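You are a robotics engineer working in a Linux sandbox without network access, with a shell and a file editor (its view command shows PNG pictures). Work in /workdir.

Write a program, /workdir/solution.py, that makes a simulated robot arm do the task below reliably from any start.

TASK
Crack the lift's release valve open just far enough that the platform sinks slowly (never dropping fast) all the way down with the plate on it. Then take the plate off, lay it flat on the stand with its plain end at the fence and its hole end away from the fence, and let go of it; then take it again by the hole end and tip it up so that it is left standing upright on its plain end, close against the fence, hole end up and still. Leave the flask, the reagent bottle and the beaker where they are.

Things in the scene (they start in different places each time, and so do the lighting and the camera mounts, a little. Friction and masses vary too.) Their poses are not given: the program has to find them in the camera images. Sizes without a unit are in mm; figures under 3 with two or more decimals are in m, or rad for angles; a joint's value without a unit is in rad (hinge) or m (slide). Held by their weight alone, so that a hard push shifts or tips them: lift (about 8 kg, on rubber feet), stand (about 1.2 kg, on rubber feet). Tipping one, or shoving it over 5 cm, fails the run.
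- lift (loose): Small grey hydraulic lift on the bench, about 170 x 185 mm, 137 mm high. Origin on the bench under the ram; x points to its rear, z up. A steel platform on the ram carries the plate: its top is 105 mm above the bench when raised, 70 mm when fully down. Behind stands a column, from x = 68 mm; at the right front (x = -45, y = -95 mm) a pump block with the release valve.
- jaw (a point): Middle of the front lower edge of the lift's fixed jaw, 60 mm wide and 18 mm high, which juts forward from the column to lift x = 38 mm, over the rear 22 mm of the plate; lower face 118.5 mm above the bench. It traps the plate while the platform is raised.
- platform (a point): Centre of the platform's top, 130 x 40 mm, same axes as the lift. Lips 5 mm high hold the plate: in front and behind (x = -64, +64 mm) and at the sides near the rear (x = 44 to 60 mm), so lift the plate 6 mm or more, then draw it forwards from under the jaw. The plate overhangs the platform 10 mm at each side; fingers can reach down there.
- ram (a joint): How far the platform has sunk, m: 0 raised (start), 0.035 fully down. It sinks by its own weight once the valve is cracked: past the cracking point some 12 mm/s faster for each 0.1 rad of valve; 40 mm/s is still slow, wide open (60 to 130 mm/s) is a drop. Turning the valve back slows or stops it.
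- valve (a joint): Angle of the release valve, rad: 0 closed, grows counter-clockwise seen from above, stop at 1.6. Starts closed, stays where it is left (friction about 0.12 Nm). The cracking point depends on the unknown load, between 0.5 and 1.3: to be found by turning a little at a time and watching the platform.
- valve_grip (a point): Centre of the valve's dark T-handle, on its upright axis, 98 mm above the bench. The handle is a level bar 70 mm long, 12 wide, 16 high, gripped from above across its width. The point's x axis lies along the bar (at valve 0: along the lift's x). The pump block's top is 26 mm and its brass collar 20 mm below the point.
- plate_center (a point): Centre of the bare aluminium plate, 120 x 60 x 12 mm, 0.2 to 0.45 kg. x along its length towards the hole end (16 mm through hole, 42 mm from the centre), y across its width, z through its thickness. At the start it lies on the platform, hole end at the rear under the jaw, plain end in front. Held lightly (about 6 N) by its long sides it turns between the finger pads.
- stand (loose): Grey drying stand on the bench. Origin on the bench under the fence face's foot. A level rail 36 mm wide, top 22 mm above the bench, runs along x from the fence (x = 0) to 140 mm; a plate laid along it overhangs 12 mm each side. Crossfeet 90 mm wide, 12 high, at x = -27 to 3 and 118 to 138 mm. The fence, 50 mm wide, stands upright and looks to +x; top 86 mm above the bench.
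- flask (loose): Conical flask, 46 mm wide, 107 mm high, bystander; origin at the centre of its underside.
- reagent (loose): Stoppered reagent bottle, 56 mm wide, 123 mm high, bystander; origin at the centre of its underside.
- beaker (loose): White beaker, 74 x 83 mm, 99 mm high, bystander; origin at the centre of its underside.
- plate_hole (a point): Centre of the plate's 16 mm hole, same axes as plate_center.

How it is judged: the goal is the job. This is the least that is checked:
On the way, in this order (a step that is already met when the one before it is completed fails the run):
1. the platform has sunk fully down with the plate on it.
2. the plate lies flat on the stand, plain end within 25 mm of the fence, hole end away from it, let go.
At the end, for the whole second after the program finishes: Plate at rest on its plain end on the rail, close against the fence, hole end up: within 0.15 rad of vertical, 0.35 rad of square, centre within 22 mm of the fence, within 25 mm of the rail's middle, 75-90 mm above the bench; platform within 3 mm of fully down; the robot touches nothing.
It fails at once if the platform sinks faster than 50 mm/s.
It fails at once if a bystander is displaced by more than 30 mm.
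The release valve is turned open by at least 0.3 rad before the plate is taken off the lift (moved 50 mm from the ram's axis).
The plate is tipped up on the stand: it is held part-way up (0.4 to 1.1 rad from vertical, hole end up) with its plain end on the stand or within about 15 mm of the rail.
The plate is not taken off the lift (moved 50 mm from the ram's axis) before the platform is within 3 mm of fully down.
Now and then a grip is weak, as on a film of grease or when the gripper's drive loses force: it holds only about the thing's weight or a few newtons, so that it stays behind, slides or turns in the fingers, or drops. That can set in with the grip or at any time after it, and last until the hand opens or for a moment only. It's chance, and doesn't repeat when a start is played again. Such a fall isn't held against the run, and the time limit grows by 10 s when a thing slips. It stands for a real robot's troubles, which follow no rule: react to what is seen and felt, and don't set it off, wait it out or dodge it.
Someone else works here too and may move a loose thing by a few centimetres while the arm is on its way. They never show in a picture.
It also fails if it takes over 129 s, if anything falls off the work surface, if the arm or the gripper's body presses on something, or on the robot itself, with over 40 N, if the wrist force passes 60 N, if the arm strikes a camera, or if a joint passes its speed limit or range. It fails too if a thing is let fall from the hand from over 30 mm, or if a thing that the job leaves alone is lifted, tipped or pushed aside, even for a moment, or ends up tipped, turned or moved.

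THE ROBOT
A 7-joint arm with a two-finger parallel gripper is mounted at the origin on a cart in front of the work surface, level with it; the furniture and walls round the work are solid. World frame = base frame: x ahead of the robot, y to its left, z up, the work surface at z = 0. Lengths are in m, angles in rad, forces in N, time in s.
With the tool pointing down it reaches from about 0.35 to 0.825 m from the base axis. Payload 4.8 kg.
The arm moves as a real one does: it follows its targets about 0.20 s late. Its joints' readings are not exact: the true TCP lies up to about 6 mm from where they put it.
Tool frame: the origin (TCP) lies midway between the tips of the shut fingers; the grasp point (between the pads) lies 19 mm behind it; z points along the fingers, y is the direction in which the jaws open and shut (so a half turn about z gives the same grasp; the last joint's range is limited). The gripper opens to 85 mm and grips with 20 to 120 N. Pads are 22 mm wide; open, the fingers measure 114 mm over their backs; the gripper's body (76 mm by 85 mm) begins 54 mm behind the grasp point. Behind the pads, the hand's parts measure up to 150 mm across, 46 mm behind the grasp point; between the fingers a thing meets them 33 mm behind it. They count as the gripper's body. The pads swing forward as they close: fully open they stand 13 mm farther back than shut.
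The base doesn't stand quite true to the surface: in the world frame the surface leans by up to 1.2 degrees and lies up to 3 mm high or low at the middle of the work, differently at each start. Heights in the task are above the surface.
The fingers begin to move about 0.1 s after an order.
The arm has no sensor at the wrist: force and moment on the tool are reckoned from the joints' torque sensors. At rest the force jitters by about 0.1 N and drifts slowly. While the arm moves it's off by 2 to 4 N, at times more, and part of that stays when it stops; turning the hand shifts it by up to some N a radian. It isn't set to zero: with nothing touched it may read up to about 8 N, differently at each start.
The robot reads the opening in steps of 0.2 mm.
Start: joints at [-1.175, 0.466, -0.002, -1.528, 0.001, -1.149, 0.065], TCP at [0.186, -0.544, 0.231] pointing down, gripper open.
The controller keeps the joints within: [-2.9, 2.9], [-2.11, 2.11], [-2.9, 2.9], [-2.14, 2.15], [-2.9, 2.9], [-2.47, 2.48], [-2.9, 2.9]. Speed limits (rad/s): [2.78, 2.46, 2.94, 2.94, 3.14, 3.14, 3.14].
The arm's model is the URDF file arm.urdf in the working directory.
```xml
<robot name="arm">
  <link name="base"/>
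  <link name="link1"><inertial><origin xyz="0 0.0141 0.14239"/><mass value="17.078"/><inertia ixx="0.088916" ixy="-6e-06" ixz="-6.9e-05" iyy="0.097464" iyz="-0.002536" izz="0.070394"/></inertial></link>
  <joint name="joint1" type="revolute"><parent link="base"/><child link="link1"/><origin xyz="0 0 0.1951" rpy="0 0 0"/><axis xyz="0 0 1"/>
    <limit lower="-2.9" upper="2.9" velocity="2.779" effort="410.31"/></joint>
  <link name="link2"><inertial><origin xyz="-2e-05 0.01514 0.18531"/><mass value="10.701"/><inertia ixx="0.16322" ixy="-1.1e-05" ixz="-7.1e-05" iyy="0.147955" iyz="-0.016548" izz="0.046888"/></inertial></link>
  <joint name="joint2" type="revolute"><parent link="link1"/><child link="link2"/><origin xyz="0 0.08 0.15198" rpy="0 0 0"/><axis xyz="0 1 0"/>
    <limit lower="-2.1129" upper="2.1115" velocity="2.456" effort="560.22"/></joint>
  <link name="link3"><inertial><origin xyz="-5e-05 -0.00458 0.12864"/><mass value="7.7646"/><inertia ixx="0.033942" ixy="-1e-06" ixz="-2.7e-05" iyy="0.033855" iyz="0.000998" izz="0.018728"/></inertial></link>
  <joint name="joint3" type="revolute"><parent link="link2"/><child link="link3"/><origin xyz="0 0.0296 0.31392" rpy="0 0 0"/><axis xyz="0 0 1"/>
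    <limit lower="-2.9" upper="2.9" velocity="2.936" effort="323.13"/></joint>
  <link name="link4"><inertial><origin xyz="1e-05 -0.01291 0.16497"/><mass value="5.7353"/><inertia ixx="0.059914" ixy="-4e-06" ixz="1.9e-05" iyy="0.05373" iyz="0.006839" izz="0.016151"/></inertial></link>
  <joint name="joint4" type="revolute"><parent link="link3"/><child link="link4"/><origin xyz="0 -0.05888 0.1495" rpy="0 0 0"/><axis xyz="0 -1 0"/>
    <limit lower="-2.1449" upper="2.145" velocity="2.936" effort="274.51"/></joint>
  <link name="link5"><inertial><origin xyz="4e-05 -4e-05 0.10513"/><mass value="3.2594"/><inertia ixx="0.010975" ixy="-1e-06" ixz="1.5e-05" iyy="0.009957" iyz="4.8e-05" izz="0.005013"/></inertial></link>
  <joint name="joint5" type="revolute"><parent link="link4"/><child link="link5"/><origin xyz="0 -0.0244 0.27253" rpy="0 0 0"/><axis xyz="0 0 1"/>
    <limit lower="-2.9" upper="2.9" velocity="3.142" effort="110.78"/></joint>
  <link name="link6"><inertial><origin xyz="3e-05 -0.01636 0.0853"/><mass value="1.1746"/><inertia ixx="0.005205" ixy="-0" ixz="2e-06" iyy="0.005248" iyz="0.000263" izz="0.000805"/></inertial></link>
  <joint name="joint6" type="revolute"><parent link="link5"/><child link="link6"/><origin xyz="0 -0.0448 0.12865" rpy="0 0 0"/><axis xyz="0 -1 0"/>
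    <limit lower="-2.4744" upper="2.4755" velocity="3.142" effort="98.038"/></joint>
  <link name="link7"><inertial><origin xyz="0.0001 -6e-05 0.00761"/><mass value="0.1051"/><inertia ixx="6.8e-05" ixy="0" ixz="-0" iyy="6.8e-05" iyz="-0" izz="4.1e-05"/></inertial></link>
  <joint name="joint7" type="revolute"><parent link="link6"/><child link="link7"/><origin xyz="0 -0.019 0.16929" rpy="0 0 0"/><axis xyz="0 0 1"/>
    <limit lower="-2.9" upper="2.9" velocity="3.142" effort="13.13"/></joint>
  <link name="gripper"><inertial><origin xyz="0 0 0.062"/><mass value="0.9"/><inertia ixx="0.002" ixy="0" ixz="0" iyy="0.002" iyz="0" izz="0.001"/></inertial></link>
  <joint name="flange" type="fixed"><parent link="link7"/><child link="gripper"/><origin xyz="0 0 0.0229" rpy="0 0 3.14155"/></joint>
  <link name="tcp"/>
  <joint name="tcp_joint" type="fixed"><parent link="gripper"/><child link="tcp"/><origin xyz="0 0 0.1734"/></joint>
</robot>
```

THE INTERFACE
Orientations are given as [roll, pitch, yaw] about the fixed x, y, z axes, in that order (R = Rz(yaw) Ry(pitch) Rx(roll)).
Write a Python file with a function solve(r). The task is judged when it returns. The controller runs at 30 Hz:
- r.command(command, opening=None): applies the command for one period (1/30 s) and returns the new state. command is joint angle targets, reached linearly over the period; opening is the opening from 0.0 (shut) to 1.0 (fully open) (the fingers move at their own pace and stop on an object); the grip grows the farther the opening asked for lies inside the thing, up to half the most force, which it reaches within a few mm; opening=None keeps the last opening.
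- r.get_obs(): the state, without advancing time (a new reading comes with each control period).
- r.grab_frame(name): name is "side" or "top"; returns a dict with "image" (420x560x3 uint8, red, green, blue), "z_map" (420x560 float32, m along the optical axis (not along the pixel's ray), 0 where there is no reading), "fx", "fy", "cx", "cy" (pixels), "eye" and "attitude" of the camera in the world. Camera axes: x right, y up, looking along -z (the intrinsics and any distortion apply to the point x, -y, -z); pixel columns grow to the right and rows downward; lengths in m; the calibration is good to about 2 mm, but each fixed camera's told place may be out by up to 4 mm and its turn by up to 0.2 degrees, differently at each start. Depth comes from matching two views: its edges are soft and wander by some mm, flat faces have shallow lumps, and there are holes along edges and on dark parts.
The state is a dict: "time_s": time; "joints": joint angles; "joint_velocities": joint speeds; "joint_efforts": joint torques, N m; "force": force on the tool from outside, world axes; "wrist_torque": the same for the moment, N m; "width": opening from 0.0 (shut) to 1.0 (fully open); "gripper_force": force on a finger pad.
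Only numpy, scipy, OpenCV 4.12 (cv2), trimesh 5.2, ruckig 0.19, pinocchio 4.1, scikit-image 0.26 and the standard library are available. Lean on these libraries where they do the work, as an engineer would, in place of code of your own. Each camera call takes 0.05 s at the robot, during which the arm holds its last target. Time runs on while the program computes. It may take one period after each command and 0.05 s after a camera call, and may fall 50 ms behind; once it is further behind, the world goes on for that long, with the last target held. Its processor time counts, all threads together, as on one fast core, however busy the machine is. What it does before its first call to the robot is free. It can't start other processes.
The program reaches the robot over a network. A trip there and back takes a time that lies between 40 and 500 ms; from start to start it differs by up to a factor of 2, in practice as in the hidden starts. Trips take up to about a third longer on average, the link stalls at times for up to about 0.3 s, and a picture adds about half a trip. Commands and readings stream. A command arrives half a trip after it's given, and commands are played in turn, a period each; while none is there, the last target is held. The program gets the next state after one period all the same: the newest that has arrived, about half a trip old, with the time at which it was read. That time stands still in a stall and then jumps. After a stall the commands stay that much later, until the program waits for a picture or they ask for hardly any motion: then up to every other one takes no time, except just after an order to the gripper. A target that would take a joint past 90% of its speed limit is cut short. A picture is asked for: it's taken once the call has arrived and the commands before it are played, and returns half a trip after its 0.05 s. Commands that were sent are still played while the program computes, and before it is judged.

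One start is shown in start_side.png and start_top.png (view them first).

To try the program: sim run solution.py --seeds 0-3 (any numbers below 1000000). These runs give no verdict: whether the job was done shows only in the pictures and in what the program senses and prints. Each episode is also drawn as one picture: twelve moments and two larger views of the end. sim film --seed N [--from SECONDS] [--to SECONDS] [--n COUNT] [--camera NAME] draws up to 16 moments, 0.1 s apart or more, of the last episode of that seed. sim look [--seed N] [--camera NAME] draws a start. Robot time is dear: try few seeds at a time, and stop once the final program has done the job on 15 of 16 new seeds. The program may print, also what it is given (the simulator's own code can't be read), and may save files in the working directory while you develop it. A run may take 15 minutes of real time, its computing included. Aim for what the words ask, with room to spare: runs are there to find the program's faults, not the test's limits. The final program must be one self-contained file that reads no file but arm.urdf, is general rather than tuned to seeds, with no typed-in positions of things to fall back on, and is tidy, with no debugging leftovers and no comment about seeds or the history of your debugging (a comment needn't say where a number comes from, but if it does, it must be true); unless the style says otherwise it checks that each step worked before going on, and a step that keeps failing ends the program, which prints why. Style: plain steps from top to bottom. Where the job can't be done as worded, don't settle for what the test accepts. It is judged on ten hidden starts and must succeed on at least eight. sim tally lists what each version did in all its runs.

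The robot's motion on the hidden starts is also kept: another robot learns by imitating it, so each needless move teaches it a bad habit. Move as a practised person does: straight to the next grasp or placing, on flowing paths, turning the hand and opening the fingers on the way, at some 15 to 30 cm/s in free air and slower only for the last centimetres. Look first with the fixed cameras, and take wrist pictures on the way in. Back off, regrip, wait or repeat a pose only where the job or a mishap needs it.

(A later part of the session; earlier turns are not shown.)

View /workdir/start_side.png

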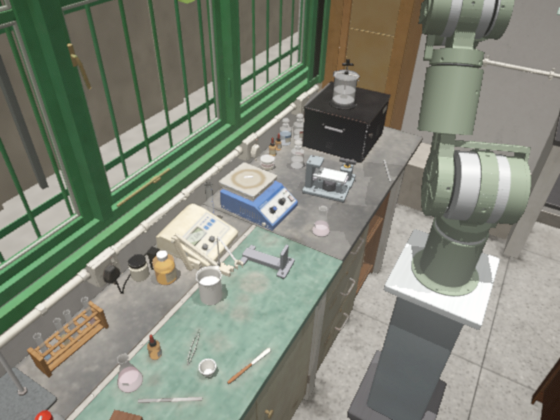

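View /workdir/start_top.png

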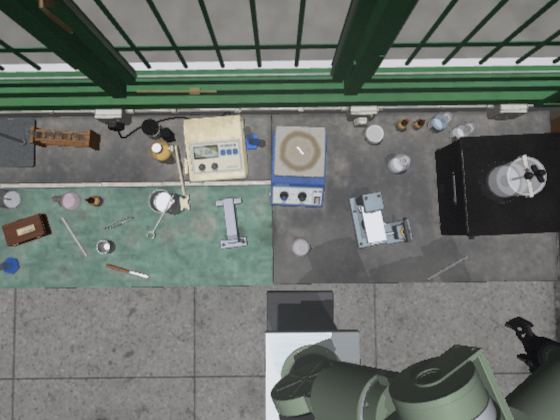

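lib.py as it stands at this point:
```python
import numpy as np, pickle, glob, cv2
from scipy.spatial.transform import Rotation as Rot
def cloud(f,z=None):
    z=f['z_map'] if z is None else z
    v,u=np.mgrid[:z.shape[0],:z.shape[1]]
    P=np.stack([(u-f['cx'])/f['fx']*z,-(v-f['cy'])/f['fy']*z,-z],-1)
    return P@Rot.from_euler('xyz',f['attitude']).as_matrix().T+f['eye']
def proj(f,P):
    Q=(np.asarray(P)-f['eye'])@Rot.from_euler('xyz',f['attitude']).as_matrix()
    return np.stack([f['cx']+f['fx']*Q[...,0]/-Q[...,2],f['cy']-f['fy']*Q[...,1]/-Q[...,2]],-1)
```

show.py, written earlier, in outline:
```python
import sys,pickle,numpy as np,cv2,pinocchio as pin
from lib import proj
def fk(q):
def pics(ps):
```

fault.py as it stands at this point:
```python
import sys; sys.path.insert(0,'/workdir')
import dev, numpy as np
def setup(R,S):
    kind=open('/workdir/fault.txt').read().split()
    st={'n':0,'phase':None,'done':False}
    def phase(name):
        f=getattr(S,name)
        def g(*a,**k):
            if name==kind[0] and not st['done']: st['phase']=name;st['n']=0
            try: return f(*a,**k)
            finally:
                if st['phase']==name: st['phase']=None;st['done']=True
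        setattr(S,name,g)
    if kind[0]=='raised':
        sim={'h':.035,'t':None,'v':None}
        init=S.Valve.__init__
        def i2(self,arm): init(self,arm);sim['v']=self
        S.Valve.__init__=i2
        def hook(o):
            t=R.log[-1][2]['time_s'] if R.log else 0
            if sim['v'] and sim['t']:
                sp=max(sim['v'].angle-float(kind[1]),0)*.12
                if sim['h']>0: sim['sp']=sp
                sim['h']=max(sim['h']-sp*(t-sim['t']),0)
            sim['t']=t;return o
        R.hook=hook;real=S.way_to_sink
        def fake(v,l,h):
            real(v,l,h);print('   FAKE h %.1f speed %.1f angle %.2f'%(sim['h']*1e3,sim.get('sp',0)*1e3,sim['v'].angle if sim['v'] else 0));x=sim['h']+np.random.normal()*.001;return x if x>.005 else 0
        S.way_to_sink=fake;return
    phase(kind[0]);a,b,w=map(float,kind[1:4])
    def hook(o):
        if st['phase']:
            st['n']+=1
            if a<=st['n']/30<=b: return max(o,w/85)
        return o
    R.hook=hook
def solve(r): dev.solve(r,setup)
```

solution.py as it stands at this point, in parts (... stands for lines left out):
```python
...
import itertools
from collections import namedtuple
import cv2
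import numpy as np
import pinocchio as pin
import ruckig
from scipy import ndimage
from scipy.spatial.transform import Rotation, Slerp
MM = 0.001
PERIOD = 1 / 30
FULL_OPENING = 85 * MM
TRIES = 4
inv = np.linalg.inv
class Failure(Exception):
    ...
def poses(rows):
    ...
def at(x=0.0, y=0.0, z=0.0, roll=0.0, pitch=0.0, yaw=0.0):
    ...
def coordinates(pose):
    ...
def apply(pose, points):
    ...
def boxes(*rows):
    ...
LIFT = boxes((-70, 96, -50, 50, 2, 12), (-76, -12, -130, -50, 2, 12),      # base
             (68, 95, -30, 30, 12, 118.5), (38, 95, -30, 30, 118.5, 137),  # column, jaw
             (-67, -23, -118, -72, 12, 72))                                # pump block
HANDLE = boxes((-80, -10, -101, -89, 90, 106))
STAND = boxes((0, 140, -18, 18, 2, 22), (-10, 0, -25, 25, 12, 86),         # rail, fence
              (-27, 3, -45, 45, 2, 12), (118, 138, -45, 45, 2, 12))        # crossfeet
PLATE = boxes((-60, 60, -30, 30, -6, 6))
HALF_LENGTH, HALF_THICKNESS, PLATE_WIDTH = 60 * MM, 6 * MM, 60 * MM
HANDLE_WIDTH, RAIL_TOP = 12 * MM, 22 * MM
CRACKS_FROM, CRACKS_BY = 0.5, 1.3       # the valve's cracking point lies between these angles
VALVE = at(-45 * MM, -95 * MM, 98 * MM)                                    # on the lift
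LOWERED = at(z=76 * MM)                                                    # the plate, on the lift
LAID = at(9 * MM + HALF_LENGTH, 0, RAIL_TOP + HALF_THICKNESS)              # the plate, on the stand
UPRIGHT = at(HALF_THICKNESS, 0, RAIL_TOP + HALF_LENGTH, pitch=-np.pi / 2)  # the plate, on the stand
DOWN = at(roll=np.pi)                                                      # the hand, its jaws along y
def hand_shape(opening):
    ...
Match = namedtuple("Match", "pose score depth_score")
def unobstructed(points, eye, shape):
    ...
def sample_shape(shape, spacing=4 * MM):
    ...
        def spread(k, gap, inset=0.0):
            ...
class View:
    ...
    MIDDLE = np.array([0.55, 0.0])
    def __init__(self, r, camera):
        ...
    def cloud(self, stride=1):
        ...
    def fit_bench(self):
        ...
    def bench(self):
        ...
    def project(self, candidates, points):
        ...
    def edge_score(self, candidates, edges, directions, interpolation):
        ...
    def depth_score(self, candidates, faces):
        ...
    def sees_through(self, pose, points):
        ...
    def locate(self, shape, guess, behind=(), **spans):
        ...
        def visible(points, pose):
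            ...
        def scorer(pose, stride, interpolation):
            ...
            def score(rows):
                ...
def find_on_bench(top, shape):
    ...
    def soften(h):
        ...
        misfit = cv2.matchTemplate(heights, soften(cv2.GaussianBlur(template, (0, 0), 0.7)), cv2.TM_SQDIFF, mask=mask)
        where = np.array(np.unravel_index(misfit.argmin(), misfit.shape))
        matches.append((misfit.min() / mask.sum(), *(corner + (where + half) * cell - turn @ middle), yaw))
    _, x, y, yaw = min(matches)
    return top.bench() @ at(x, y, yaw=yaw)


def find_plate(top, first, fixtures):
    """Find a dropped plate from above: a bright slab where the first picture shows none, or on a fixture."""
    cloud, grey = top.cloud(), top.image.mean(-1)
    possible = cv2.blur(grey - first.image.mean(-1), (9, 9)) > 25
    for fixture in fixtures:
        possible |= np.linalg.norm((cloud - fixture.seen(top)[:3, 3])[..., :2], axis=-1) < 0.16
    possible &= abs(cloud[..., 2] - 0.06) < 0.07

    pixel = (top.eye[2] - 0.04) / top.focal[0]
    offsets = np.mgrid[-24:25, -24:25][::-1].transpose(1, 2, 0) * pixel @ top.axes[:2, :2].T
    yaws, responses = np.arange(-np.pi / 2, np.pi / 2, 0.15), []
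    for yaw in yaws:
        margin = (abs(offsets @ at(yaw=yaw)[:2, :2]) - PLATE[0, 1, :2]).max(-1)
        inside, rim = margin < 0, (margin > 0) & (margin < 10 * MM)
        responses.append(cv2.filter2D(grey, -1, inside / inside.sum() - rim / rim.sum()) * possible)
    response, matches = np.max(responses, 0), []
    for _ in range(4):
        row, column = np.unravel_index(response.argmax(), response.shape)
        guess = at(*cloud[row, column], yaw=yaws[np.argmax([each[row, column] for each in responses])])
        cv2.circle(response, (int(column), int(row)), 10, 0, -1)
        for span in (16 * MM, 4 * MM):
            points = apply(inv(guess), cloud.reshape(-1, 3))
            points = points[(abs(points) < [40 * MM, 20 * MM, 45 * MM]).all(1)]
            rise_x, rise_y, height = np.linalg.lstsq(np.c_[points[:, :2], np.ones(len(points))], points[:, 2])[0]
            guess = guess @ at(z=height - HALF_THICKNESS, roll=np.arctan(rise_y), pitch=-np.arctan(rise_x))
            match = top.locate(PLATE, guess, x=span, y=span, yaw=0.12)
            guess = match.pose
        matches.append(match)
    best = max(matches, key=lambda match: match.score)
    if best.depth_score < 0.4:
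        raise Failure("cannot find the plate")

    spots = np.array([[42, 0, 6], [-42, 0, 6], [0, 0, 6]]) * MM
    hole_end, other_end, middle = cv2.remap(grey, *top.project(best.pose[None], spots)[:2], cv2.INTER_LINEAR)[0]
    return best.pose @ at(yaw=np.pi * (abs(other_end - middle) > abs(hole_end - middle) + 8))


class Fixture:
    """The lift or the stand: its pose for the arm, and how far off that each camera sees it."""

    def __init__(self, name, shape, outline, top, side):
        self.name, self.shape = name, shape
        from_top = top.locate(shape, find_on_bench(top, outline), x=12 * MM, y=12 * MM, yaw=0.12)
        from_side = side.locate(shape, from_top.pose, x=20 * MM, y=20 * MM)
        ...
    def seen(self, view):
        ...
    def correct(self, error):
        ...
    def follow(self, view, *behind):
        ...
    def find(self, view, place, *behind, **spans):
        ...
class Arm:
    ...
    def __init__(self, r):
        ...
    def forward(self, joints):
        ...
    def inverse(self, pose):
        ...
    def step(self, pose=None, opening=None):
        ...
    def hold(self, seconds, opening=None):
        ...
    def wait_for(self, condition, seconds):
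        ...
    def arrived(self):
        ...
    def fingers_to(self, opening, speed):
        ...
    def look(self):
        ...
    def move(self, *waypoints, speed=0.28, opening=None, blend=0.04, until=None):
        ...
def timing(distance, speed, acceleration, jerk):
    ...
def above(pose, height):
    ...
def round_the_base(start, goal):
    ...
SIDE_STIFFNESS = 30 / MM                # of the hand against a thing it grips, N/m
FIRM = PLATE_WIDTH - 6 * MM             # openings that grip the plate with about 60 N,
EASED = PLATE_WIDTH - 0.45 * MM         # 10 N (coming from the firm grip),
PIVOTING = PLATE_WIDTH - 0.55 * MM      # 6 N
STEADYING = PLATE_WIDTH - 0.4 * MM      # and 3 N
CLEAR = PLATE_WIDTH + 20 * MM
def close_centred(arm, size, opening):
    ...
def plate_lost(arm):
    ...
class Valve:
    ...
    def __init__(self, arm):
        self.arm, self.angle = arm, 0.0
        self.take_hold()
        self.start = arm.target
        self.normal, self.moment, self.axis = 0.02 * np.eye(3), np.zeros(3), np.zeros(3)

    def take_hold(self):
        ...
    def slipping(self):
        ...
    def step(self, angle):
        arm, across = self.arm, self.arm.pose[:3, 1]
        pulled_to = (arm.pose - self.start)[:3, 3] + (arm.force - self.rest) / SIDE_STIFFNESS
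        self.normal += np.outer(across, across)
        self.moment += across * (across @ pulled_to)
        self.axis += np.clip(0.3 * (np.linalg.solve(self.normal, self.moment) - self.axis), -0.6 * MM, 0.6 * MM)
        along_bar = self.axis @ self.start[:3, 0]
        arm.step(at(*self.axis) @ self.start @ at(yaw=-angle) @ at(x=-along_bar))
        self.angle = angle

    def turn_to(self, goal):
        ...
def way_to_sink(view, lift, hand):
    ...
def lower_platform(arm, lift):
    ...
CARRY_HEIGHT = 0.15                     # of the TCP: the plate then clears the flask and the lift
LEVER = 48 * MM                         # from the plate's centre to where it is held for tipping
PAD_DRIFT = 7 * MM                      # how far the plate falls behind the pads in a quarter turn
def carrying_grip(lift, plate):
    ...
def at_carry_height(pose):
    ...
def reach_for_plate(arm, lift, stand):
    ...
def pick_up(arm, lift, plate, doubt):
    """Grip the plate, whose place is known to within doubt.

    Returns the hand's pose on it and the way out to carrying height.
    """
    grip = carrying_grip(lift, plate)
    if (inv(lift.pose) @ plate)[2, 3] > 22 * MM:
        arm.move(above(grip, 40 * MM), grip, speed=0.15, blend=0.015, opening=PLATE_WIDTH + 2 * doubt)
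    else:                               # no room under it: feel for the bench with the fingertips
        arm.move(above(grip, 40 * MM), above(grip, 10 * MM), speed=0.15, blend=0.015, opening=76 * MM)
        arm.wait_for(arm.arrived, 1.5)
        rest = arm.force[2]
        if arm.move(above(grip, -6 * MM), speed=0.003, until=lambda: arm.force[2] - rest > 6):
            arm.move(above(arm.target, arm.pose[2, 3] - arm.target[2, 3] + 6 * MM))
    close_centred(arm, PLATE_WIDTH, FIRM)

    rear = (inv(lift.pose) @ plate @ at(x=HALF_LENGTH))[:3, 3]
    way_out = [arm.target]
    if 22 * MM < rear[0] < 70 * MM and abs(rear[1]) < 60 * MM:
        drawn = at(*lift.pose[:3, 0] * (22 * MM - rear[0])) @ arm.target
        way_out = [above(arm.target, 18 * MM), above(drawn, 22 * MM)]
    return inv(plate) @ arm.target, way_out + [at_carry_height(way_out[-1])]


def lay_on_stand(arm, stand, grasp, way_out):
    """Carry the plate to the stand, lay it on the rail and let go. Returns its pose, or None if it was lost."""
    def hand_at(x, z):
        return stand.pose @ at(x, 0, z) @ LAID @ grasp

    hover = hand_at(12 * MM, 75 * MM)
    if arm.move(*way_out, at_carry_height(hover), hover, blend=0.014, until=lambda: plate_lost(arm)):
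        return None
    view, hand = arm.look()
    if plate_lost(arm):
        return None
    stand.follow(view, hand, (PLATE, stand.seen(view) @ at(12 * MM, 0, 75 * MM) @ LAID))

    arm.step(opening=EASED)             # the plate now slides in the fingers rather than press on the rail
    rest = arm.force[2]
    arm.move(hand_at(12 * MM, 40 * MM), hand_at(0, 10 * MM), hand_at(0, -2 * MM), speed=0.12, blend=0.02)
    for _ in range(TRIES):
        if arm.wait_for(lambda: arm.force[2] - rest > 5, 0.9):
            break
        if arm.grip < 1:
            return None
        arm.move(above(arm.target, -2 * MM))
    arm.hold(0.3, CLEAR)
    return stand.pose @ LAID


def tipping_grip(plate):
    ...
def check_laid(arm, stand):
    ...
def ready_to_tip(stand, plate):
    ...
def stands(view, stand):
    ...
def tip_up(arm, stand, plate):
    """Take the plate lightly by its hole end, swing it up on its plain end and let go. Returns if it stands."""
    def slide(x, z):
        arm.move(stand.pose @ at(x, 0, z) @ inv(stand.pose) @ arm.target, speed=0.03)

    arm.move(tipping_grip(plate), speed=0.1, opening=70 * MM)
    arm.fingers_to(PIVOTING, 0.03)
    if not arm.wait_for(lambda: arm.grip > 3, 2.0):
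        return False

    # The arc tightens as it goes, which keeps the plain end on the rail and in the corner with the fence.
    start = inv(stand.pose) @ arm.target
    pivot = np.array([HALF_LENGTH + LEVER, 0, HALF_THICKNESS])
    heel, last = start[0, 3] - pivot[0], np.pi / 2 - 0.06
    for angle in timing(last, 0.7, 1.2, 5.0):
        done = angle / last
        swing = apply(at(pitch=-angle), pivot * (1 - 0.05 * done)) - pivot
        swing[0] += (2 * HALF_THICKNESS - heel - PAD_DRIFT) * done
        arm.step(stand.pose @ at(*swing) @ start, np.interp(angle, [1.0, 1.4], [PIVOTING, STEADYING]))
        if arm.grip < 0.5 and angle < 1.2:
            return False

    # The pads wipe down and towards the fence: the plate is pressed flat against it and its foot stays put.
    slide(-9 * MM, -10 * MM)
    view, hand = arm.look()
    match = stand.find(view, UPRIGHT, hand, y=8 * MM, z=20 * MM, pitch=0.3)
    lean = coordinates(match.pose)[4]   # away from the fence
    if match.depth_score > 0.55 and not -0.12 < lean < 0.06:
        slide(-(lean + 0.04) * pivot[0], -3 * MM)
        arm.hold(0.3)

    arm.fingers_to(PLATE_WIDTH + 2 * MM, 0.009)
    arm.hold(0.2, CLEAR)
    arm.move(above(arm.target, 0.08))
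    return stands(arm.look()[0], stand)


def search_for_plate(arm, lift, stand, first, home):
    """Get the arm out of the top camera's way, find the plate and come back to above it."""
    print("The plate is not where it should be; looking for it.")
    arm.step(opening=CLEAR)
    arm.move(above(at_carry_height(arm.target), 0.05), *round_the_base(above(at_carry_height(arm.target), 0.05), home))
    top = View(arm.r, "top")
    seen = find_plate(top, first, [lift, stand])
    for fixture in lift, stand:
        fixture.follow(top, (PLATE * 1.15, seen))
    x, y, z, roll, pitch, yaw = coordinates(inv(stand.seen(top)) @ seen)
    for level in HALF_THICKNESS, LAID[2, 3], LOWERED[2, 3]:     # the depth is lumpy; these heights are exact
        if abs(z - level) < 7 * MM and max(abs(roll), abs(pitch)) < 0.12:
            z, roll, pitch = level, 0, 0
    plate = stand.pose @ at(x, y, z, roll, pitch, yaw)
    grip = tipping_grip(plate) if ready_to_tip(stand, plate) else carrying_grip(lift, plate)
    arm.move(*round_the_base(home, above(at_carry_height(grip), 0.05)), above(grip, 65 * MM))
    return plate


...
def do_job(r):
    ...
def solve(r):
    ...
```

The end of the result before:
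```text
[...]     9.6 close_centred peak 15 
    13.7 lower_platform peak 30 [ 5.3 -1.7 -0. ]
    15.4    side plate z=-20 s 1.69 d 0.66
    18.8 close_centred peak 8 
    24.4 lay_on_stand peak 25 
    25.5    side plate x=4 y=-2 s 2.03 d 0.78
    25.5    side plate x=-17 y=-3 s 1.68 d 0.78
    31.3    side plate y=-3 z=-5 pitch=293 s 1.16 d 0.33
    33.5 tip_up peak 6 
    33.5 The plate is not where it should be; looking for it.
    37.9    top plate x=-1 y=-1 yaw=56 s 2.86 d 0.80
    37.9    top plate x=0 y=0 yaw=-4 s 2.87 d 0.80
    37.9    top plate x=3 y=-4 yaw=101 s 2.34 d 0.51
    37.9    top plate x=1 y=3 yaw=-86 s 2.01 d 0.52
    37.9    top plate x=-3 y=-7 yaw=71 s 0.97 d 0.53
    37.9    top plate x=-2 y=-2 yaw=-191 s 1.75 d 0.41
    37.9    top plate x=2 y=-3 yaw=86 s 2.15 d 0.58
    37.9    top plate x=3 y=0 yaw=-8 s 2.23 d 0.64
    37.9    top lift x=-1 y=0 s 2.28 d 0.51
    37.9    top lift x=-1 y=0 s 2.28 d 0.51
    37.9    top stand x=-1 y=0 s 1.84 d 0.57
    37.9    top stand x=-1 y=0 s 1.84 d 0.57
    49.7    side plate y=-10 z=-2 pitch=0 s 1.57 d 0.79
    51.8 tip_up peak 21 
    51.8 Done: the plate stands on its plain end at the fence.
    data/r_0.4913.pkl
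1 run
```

```bash
cd /workdir; cat > v6.py <<'E'
import sys,pickle,numpy as np,cv2,solution as S
from solution import *
from lib import proj
from show import fk
np.set_printoptions(suppress=True)
class F:
    def __init__(s,f): s.f=f
    def grab_frame(s,n): return s.f
V=lambda x:View(F(x[1]),x[0]);rows=[]
for p in sys.argv[1:]:
    log,fr=pickle.load(open(f'data/r_{p}.pkl','rb'));t,s=V(fr[0]),V(fr[1]);sh=np.vstack([LIFT,HANDLE]);L=Fixture('l',sh,np.vstack([sh,PLATE+[0,0,.09]]),t,s);st=Fixture('s',STAND,STAND,t,s)
    for x in fr[1:]:
        if x[0]=='top':
            v=V(x);pl=find_plate(v,t,[L,st]);print(p,coordinates(inv(L.seen(v))@pl).round(3),coordinates(inv(st.seen(v))@pl).round(3));f=x[1];c=proj(f,pl[:3,3]).round().astype(int)-40
            im=cv2.resize(np.ascontiguousarray(f['image'][c[1]:c[1]+80,c[0]:c[0]+80,::-1]),(480,480),interpolation=cv2.INTER_CUBIC)
            for q in (proj(f,apply(pl,np.vstack([sample_shape(PLATE)[0],[[.042,0,.006]]])))-c+.5)*6: cv2.circle(im,tuple(q.astype(int)),1,(0,0,255),-1)
            rows.append(im)
    f=fr[-1][1];c=proj(f,st.pose[:3,3]+[0.03,0,.06]).round().astype(int)-40;rows.append(cv2.resize(np.ascontiguousarray(f['image'][c[1]:c[1]+80,c[0]:c[0]+80,::-1]),(480,480),interpolation=cv2.INTER_CUBIC))
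while len(rows)%4: rows.append(rows[0]*0)
cv2.imwrite('pics/a.png',np.vstack([np.hstack(rows[i:i+4]) for i in range(0,len(rows),4)]))
E
for f in 0.4724 0.4748 0.4913; do cp data/r_$f.pkl old/d_r_$f.pkl; done; python v6.py 0.4724 0.4748 0.4913; python show.py t 0.4748 30 37.2 6;  python show.py t 0.4748 9.3 14.4 8
```

View /workdir/pics/a.png

```text
0.4724 [-0.022  0.004  0.074  0.067  0.021  3.126] [-0.013  0.492  0.074  0.067  0.021  2.907]
0.4748 [ 0.004 -0.198  0.006  0.176 -0.025 -0.111] [ 0.035  0.315  0.006  0.176 -0.025 -0.136]
0.4913 [-0.061  0.481  0.028 -0.049  0.035  0.272] [ 0.064 -0.003  0.028 -0.049  0.035 -0.017]
30.12 w 80.00 79.93 g 0.0 [-2.9  0.2 -1.4] [491.3 117.9  52.9] [ 2.3  2.7 72.6] 0.03
30.31 w 79.50 79.93 g 0.0 [-2.1  2.3 -0.8] [491.3 117.9  48.1] [-0.5  1.8 33.4] 0.03
30.52 w 77.14 79.93 g 0.0 [-2.3  1.1 -1. ] [491.3 117.9  25.4] [-1.1  1.6 32.3] 0.03
30.71 w 76.00 79.59 g 0.0 [-2.4  1.1  0.3] [491.3 117.9   2.6] [ 1.2  1.4 52. ] 0.03
30.89 w 76.00 77.75 g 0.0 [-1.7  1.4  1.3] [491.3 117.9  -2.1] [ 3.2  1.7 47.3] 0.03
31.08 w 76.00 76.08 g 0.0 [-2.7 -0.2 -0.5] [491.3 117.9  -2.1] [-0.3  0.5 19.5] 0.03
31.32 w 76.00 76.08 g 0.0 [-3.3  2.8 -1.7] [491.3 117.9  -2.1] [-3.6 -0.7 -2.4] 0.03
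31.51 w 76.00 76.08 g 0.0 [-4.9  2.1  0.1] [491.3 117.9  -2.1] [-1.5 -0.  -1.8] 0.03
31.73 w 76.00 76.08 g 0.0 [-4.2  2.1 -1.2] [491.3 117.9  -2.4] [0.1 0.5 0.6] 0.03
31.93 w 76.00 76.08 g 0.0 [-4.1  1.7 -1.6] [491.3 117.9  -3. ] [0.2 0.5 1.3] 0.03
32.11 w 76.00 76.08 g 0.0 [-4.1  1.6 -1.7] [491.3 117.9  -3.6] [0.2 0.5 1.9] 0.03
32.32 w 76.00 76.08 g 0.0 [-3.8  1.9 -2. ] [491.3 117.9  -4.2] [0.8 0.7 2.5] 0.03
32.48 w 76.00 76.08 g 0.3 [-4.2  1.3 -1.9] [491.3 117.9  -4.8] [1.  0.8 3.1] 0.03
32.72 w 76.00 76.08 g 0.1 [-3.9  2.  -0.8] [491.3 117.9  -5.4] [1.1 0.8 3. ] 0.03
32.90 w 76.00 76.08 g 0.0 [-2.   0.4 -1.1] [491.3 117.9  -6. ] [0.2 0.5 1.8] 0.03
33.13 w 76.00 76.08 g 0.0 [-2.   0.  -0.9] [491.3 117.9  -6.6] [0.1 0.5 1.5] 0.03
33.32 w 76.00 76.08 g 0.0 [-1.7 -0.1 -1.8] [491.3 117.9  -7.2] [0.3 0.6 1.8] 0.03
33.51 w 76.00 76.08 g 0.0 [-1.6 -0.  -2.4] [491.3 117.9  -7.8] [-0.8  0.2  1.4] 0.03
33.68 w 76.00 76.08 g 0.0 [-1.3  0.4 -1.5] [491.3 117.9  -8.4] [-0.8  0.2  1.4] 0.03
33.92 w 76.00 76.08 g 0.0 [-2.1  0.3 -1.2] [491.3 117.9  -9. ] [-0.6 -0.3  1.3] 0.03
34.11 w 76.00 76.08 g 0.0 [-2.5 -0.1 -1.2] [491.3 117.9  -9.6] [-0.7 -0.3  1.3] 0.03
34.33 w 76.00 76.08 g 0.0 [-2.2 -0.1 -1.9] [491.3 117.9 -10.2] [-0.6 -0.2  1.3] 0.03
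34.53 w 76.00 76.08 g 0.0 [-2.   0.5 -2.2] [491.3 117.9 -10.8] [-0.6 -0.2  1.3] 0.03
34.70 w 76.00 76.08 g 0.0 [-1.7  1.  -2.2] [491.3 117.9 -11.4] [-0.5 -0.4  1.4] 0.03
34.93 w 76.00 76.08 g 1.5 [-1.4  2.6  0.2] [491.3 117.9 -12. ] [-0.4 -0.5  1.2] 0.03
35.13 w 76.00 76.08 g 8.3 [-6.2  7.5 13.8] [491.3 117.9 -10.8] [-0.4 -0.6 -0.1] 0.03
35.33 w 76.00 76.08 g 18.4 [-10.5   8.6  33.7] [491.3 117.9  -5. ] [-0.3 -0.6 -6. ] 0.03
35.53 w 76.08 76.08 g 21.5 [-11.7   9.   40.1] [491.3 117.9  -4.9] [-0.3 -0.6 -6.3] 0.03
35.73 w 74.08 76.08 g 0.3 [-1.5  1.2 -2.8] [491.3 117.9  -4.9] [-0.3 -0.6 -5.9] 0.03
35.90 w 68.08 76.08 g 0.0 [-2.6  1.5 -3.3] [491.3 117.9  -4.9] [-1.  -1.1 -4.2] 0.03
36.12 w 62.08 74.74 g 0.0 [-2.   1.9 -3.5] [491.3 117.9  -4.9] [-0.4 -0.9 -1. ] 0.03
36.33 w 56.08 68.39 g 0.0 [-1.8  2.1 -2.9] [491.3 117.9  -4.9] [-0.3 -0.9 -0.1] 0.03
36.45 w 54.00 64.71 g 2.0 [-2.2 -1.2  0.8] [491.3 117.9  -4.9] [-0.4 -0.9 -0.1] 0.03
36.70 w 54.00 58.36 g 54.9 [-4.8  6.3 38.6] [491.3 117.9  -4.8] [-0.4 -0.9  0.2] 0.03
36.92 w 54.00 58.02 g 62.4 [-4.5  2.6  4.6] [491.3 117.9   3.1] [-0.3 -0.9 -7.5] 0.03
37.12 w 54.00 58.02 g 62.4 [-4.6  2.6  4.6] [491.3 117.9  33.6] [ -0.3  -0.9 -38. ] 0.03
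9.55 w 14.71 12.54 g 20.4 [-9.5 20.2  2.2] [437.2 210.9  88.7] [ 0.6 -0.8  0.3] 0.14
9.81 w 11.60 14.71 g 3.0 [-6.7  6.3 -0.6] [437.2 210.9  88.7] [ 0.6 -1.   0.3] 0.14
10.08 w 11.60 14.71 g 3.0 [-6.8  6.3 -1. ] [437.2 210.9  88.7] [ 0.6 -1.   0.3] 0.14
10.32 w 11.60 12.21 g 26.8 [-10.4  20.3   4.2] [437.2 210.7  88.7] [ 0.6 -0.6  0.3] 0.14
10.61 w 11.60 12.21 g 26.8 [-10.4  20.4   4.2] [437.2 210.7  88.7] [ 0.5 -0.6  0.3] 0.14
10.89 w 11.60 12.21 g 27.5 [-10.   21.7   4.5] [437.2 210.7  88.7] [ 0.6 -0.6  0.3] 0.16
11.14 w 11.60 12.21 g 27.5 [-10.7  21.7   4.2] [437.2 210.7  88.7] [ 0.6 -0.6  0.3] 0.19
11.41 w 11.60 12.21 g 27.6 [-10.1  22.2   5.1] [437.2 210.8  88.7] [ 0.6 -0.7  0.3] 0.22
11.68 w 11.60 12.21 g 27.7 [-10.4  22.3   3.9] [437.2 210.8  88.7] [ 0.6 -0.7  0.3] 0.25
11.96 w 11.60 12.21 g 27.7 [-10.2  21.7   2.9] [437.2 210.8  88.7] [ 0.6 -0.7  0.3] 0.30
12.12 w 11.60 12.21 g 27.8 [-11.   23.1   3.3] [437.2 210.8  88.7] [ 0.6 -0.7  0.3] 0.34
12.46 w 11.60 12.21 g 28.0 [-11.2  25.2   5.1] [437.1 210.9  88.7] [ 0.7 -0.7  0.3] 0.44
12.73 w 11.60 12.21 g 28.1 [-11.8  26.2   4.7] [437.1 210.9  88.7] [ 0.7 -0.8  0.3] 0.56
13.02 w 11.60 12.21 g 28.4 [-12.8  28.1   3.6] [437.  211.   88.7] [ 0.7 -0.8  0.3] 0.73
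13.28 w 11.60 12.21 g 28.5 [-16.   30.2   2.8] [437.  211.   88.7] [ 0.8 -0.8  0.3] 0.91
13.55 w 11.60 12.21 g 28.6 [-18.9  33.2   4.3] [436.9 211.   88.7] [ 0.8 -0.8  0.3] 1.10
13.79 w 11.60 12.21 g 28.5 [-20.9  33.5   4.1] [436.9 211.   88.7] [ 0.8 -0.8  0.3] 1.27
14.05 w 36.00 12.21 g 28.5 [-22.5  34.1   4.9] [436.9 211.   88.7] [ 0.8 -0.8  0.3] 1.40
14.32 w 36.16 12.21 g 28.4 [-22.3  34.7   4.5] [436.9 211.   89.4] [ 0.8 -0.8 -0.4] 1.43
```

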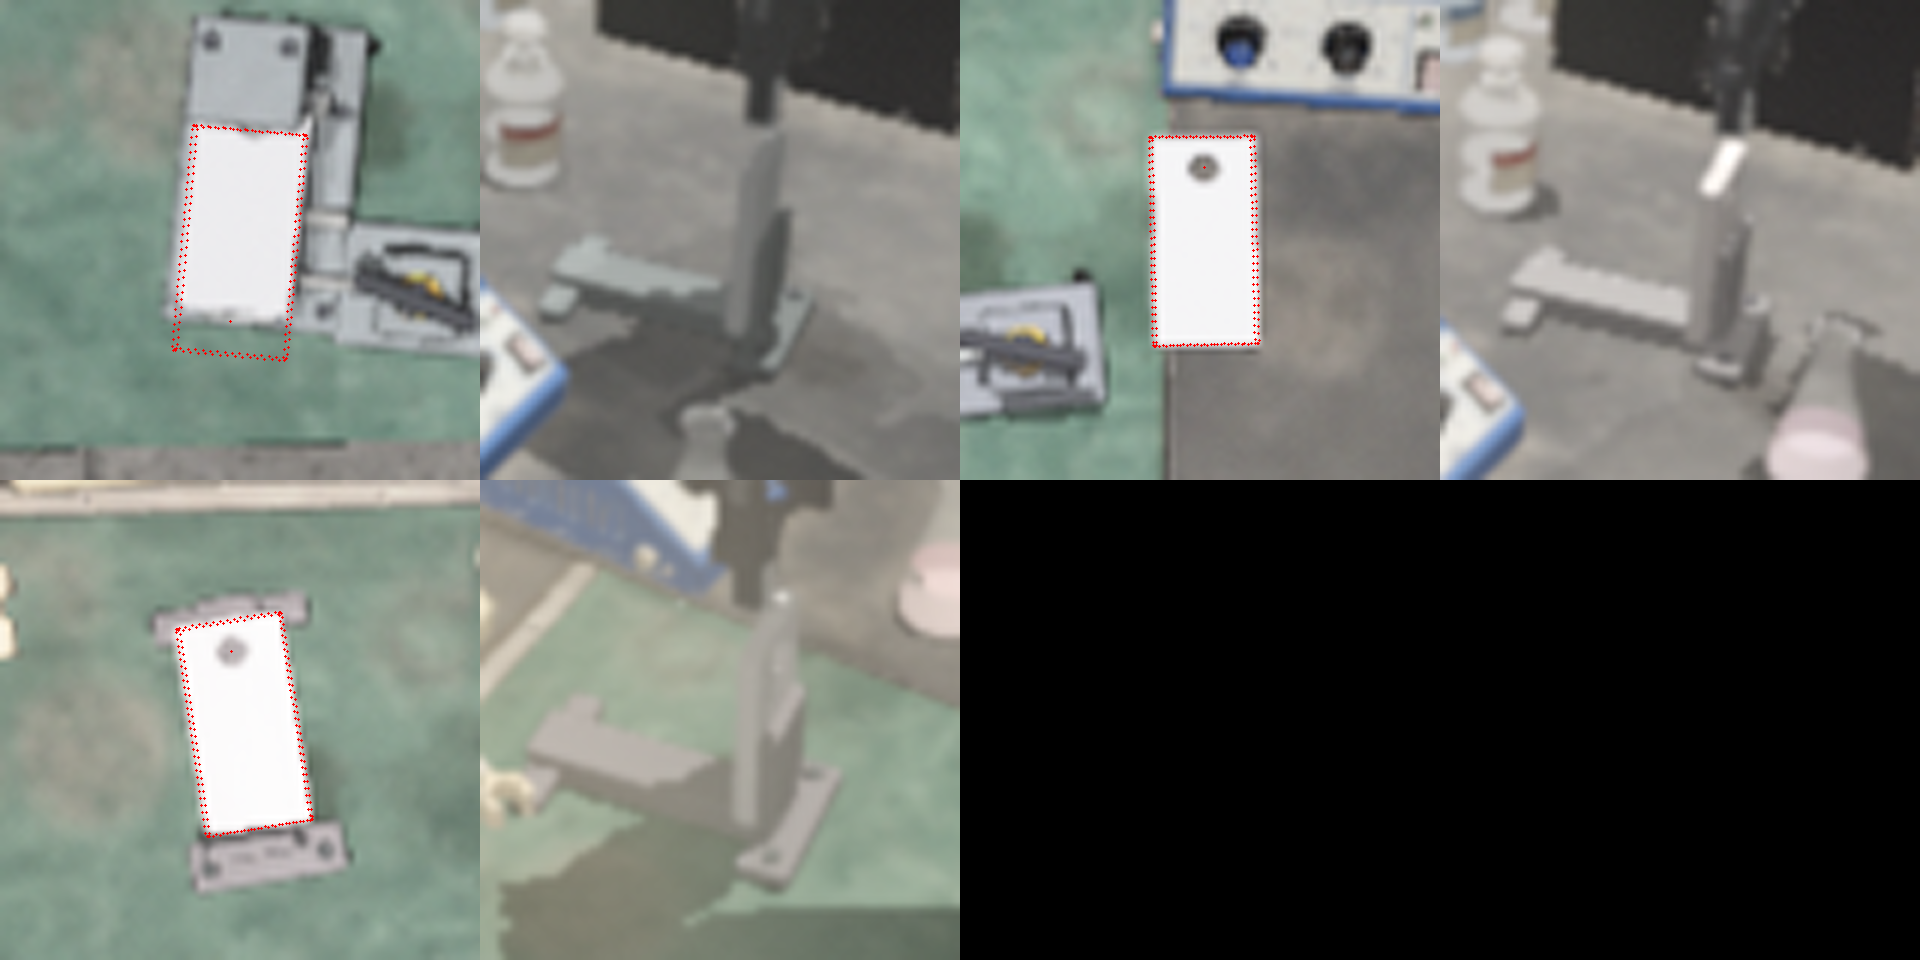

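```bash
cd /workdir; python - <<'E'
s=open('solution.py').read()
def sub(a,b):
    global s
    assert s.count(a)==1,(a,s.count(a)); s=s.replace(a,b)
sub('def find_plate(top, first, fixtures):','def find_plate(top, first, lift, stand):')
sub('for fixture in fixtures:','for fixture in lift, stand:')
sub('find_plate(top, first, [lift, stand])','find_plate(top, first, lift, stand)')
a=s.index('    spots = np.array');b=s.index('class Fixture')
s=s[:a]+'''    if (abs((inv(lift.seen(top) @ LOWERED) @ best.pose)[:3, 3]) < [45 * MM, 20 * MM, 15 * MM]).all():
        found = lift.find(top, LOWERED, x=40 * MM, y=12 * MM, yaw=0.18).pose    # the jaw hides its hole end
        return lift.seen(top) @ LOWERED @ (found if abs(found[0, 3]) > 6 * MM else np.eye(4))

    def hole_contrast(pose):
        spots = np.array([[42, 0, 6], [28, 0, 6], [42, 17, 6], [42, -17, 6]]) * MM
        hole, *around = cv2.remap(grey, *top.project(pose[None], spots)[:2], cv2.INTER_LINEAR)[0]
        return min(around) - hole

    return max(best.pose, best.pose @ at(yaw=np.pi), key=hole_contrast)


'''+s[b:]
sub('max(abs(roll), abs(pitch)) < 0.12','max(abs(roll), abs(pitch)) < 0.25')
sub('''        self.normal, self.moment, self.axis = 0.02 * np.eye(3), np.zeros(3), np.zeros(3)
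''','''        self.normal, self.moment = 0.02 * np.eye(3), np.zeros(3)    # least-squares sums for the axis
        self.axis, self.give = np.zeros(3), np.zeros(3)             # both from where the hand started
''')
sub('''        arm, across = self.arm, self.arm.pose[:3, 1]
        pulled_to = (arm.pose - self.start)[:3, 3] + (arm.force - self.rest) / SIDE_STIFFNESS
''','''        """Turn the hand about the axis as known so far, yielding slowly to what force remains."""
        arm = self.arm
        across, pull = arm.pose[:3, 1], (arm.force - self.rest) / SIDE_STIFFNESS
        pulled_to = (arm.pose - self.start)[:3, 3] + pull
        self.give += 0.8 * PERIOD * pull
''')
sub('arm.step(at(*self.axis) @','arm.step(at(*self.axis + self.give) @')
sub('''speed=0.003, until=lambda: arm.force[2] - rest > 6):''','''speed=0.0025, until=lambda: arm.force[2] - rest > 6 or arm.grip > 1.2):''')
sub('arm.target[2, 3] + 6 * MM','arm.target[2, 3] + 6.5 * MM')
sub('arm.force[2] - rest > 5, 0.9','arm.force[2] - rest > 7, 0.9')
sub('''    arm.fingers_to(PIVOTING, 0.03)
    if not arm.wait_for(lambda: arm.grip > 3, 2.0):
        return False
''','''    for _ in range(2):
        arm.fingers_to(PIVOTING, 0.03)
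        if arm.wait_for(lambda: arm.grip > 3, 2.0):
            break
        arm.hold(0.6, 70 * MM)
    else:
        return False
''')
open('solution.py','w').write(s)
E
sed -i 's/\[L,st\])/L,st)/' v6.py; python v6.py 0.4724 0.4748 0.4913
f(){ echo "$1" > fault.txt; echo "=== $1"; sim run fault.py --seeds $2 | grep -v -e '  0.0  ' -e 'has sunk' -e drawn -e 'side lift' -e 'side stand' -e 'top '; }
f "lay_on_stand 0.25 0.7 61" 13; f "lay_on_stand 1.3 1.8 59.83" 14;  f "lower_platform 10.3 10.9 20" 15; f "raised 0.93" 16
```

```text
0.4724 [0.    0.    0.076 0.    0.    0.   ] [ 0.008  0.483  0.076  0.     0.    -0.219]
0.4748 [ 0.004 -0.198  0.006  0.176 -0.025 -0.111] [ 0.035  0.315  0.006  0.176 -0.025 -0.136]
0.4913 [-0.061  0.481  0.028 -0.049  0.035  0.272] [ 0.064 -0.003  0.028 -0.049  0.035 -0.017]
=== lay_on_stand 0.25 0.7 61
seed 13: ran (48.93 s, 1.96 s of it while the program computed)
  peaks (forces smoothed over 0.04 s; joint_speed as a share of its limit): {'wrist_N': 30.62, 'joint_speed': 0.59}; upsets: ['stand was moved 32 mm at 3.2 s']
  printed:
    5.1    side plate z=-15 s 1.94 d 0.79
    9.4 close_centred peak 15 
    13.4 lower_platform peak 33 [ 3.   3.7 -0. ]
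    15.2 The stand has been moved.
    15.2    side plate z=-18 s 1.66 d 0.69
    18.2 close_centred peak 13 
    19.3 lay_on_stand peak 27 
    19.3 The plate is not where it should be; looking for it.
    32.8 close_centred peak 23 
    38.5 lay_on_stand peak 30 
    39.6    side plate x=-4 y=0 s 2.31 d 0.64
    39.6    side plate x=-17 y=1 s 2.01 d 0.58
    45.2    side plate y=1 z=6 pitch=-26 s 1.67 d 0.40
    47.2 tip_up peak 18 
    47.2 Done: the plate stands on its plain end at the fence.
    data/r_0.4994.pkl
1 run
=== lay_on_stand 1.3 1.8 59.83
seed 14: ran (37.08 s, 0.53 s of it while the program computed)
  peaks (forces smoothed over 0.04 s; joint_speed as a share of its limit): {'wrist_N': 34.71, 'joint_speed': 0.43}
  printed:
    5.3    side plate z=20 s 1.37 d 0.67
    10.5 close_centred peak 26 
    13.3    side plate z=2 s 1.40 d 0.73
    14.1    side plate z=-12 s 1.49 d 0.68
    14.9 lower_platform peak 35 [3.2 1.8 0. ]
    16.3    side plate z=-17 s 1.53 d 0.67
    20.0 close_centred peak 10 
    25.9 lay_on_stand peak 19 
    26.9    side plate x=1 y=0 s 2.53 d 0.63
    26.9    side plate x=-14 y=0 s 1.99 d 0.62
    32.9    side plate y=0 z=12 pitch=-11 s 1.49 d 0.43
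    35.0 tip_up peak 13 
    35.0 Done: the plate stands on its plain end at the fence.
    data/r_0.4464.pkl
1 run
=== lower_platform 10.3 10.9 20
seed 15: ran (38.07 s, 0.95 s of it while the program computed)
  peaks (forces smoothed over 0.04 s; joint_speed as a share of its limit): {'wrist_N': 22.7, 'joint_speed': 0.63}
  printed:
    4.2    side plate z=-15 s 1.77 d 0.47
    9.8 close_centred peak 15 
    13.4 The handle is slipping in the fingers; gripping it again.
    15.0 close_centred peak 8 
    15.6 lower_platform peak 24 [ 9.2 -5.4  0. ]
    17.4    side plate z=-14 s 1.95 d 0.58
    21.2 close_centred peak 14 
    26.8 lay_on_stand peak 22 
    27.9    side plate x=8 y=-5 s 2.23 d 0.74
    27.9    side plate x=-17 y=-5 s 2.13 d 0.72
    33.7    side plate y=-5 z=-2 pitch=22 s 2.06 d 0.66
    35.9 tip_up peak 15 
    35.9 Done: the plate stands on its plain end at the fence.
    data/r_0.4567.pkl
1 run
=== raised 0.93
seed 16: ran (50.75 s, 0.71 s of it while the program computed)
  peaks (forces smoothed over 0.04 s; joint_speed as a share of its limit): {'wrist_N': 28.85, 'joint_speed': 0.59}; upsets: ['stand was moved 20 mm at 3.9 s']
  printed:
    5.6    side plate z=-19 s 2.11 d 0.70
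       FAKE h 35.0 speed 0.0 angle 0.00
    9.8 close_centred peak 29 
    12.7    side plate z=-18 s 2.06 d 0.60
       FAKE h 35.0 speed 0.0 angle 0.50
    14.2    side plate z=-17 s 2.10 d 0.63
       FAKE h 35.0 speed 0.0 angle 0.58
    15.7    side plate z=-16 s 2.09 d 0.65
       FAKE h 35.0 speed 0.0 angle 0.66
    17.3    side plate z=-17 s 2.08 d 0.59
       FAKE h 35.0 speed 0.0 angle 0.74
    18.8    side plate z=-17 s 2.10 d 0.63
       FAKE h 35.0 speed 0.0 angle 0.82
    20.3    side plate z=-17 s 2.07 d 0.57
       FAKE h 35.0 speed 0.0 angle 0.90
    21.9    side plate z=-18 s 2.08 d 0.61
       FAKE h 30.9 speed 6.0 angle 0.98
    22.7    side plate z=-17 s 2.09 d 0.61
       FAKE h 25.8 speed 6.0 angle 0.98
    23.6    side plate z=-17 s 2.10 d 0.62
       FAKE h 20.2 speed 6.0 angle 0.98
    24.5    side plate z=-16 s 2.07 d 0.57
       FAKE h 14.8 speed 6.0 angle 0.98
    25.4    side plate z=-17 s 2.11 d 0.65
       FAKE h 9.5 speed 6.0 angle 0.98
    26.3    side plate z=-16 s 2.11 d 0.66
       FAKE h 4.1 speed 6.0 angle 0.98
    27.3 lower_platform peak 30 [ 2.8  9.1 -0. ]
    28.8 The stand has been moved.
    28.8    side plate z=-19 s 1.61 d 0.69
       FAKE h 0.0 speed 6.0 angle 0.98
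    32.9 close_centred peak 17 
    39.0 lay_on_stand peak 31 
    40.0    side plate x=3 y=0 s 2.13 d 0.42
    40.0    side plate x=-17 y=-3 s 1.53 d 0.43
    46.2    side plate y=-3 z=9 pitch=-113 s 1.99 d 0.48
    48.5 tip_up peak 19 
    48.5 Done: the plate stands on its plain end at the fence.
    data/r_0.4626.pkl
1 run
```

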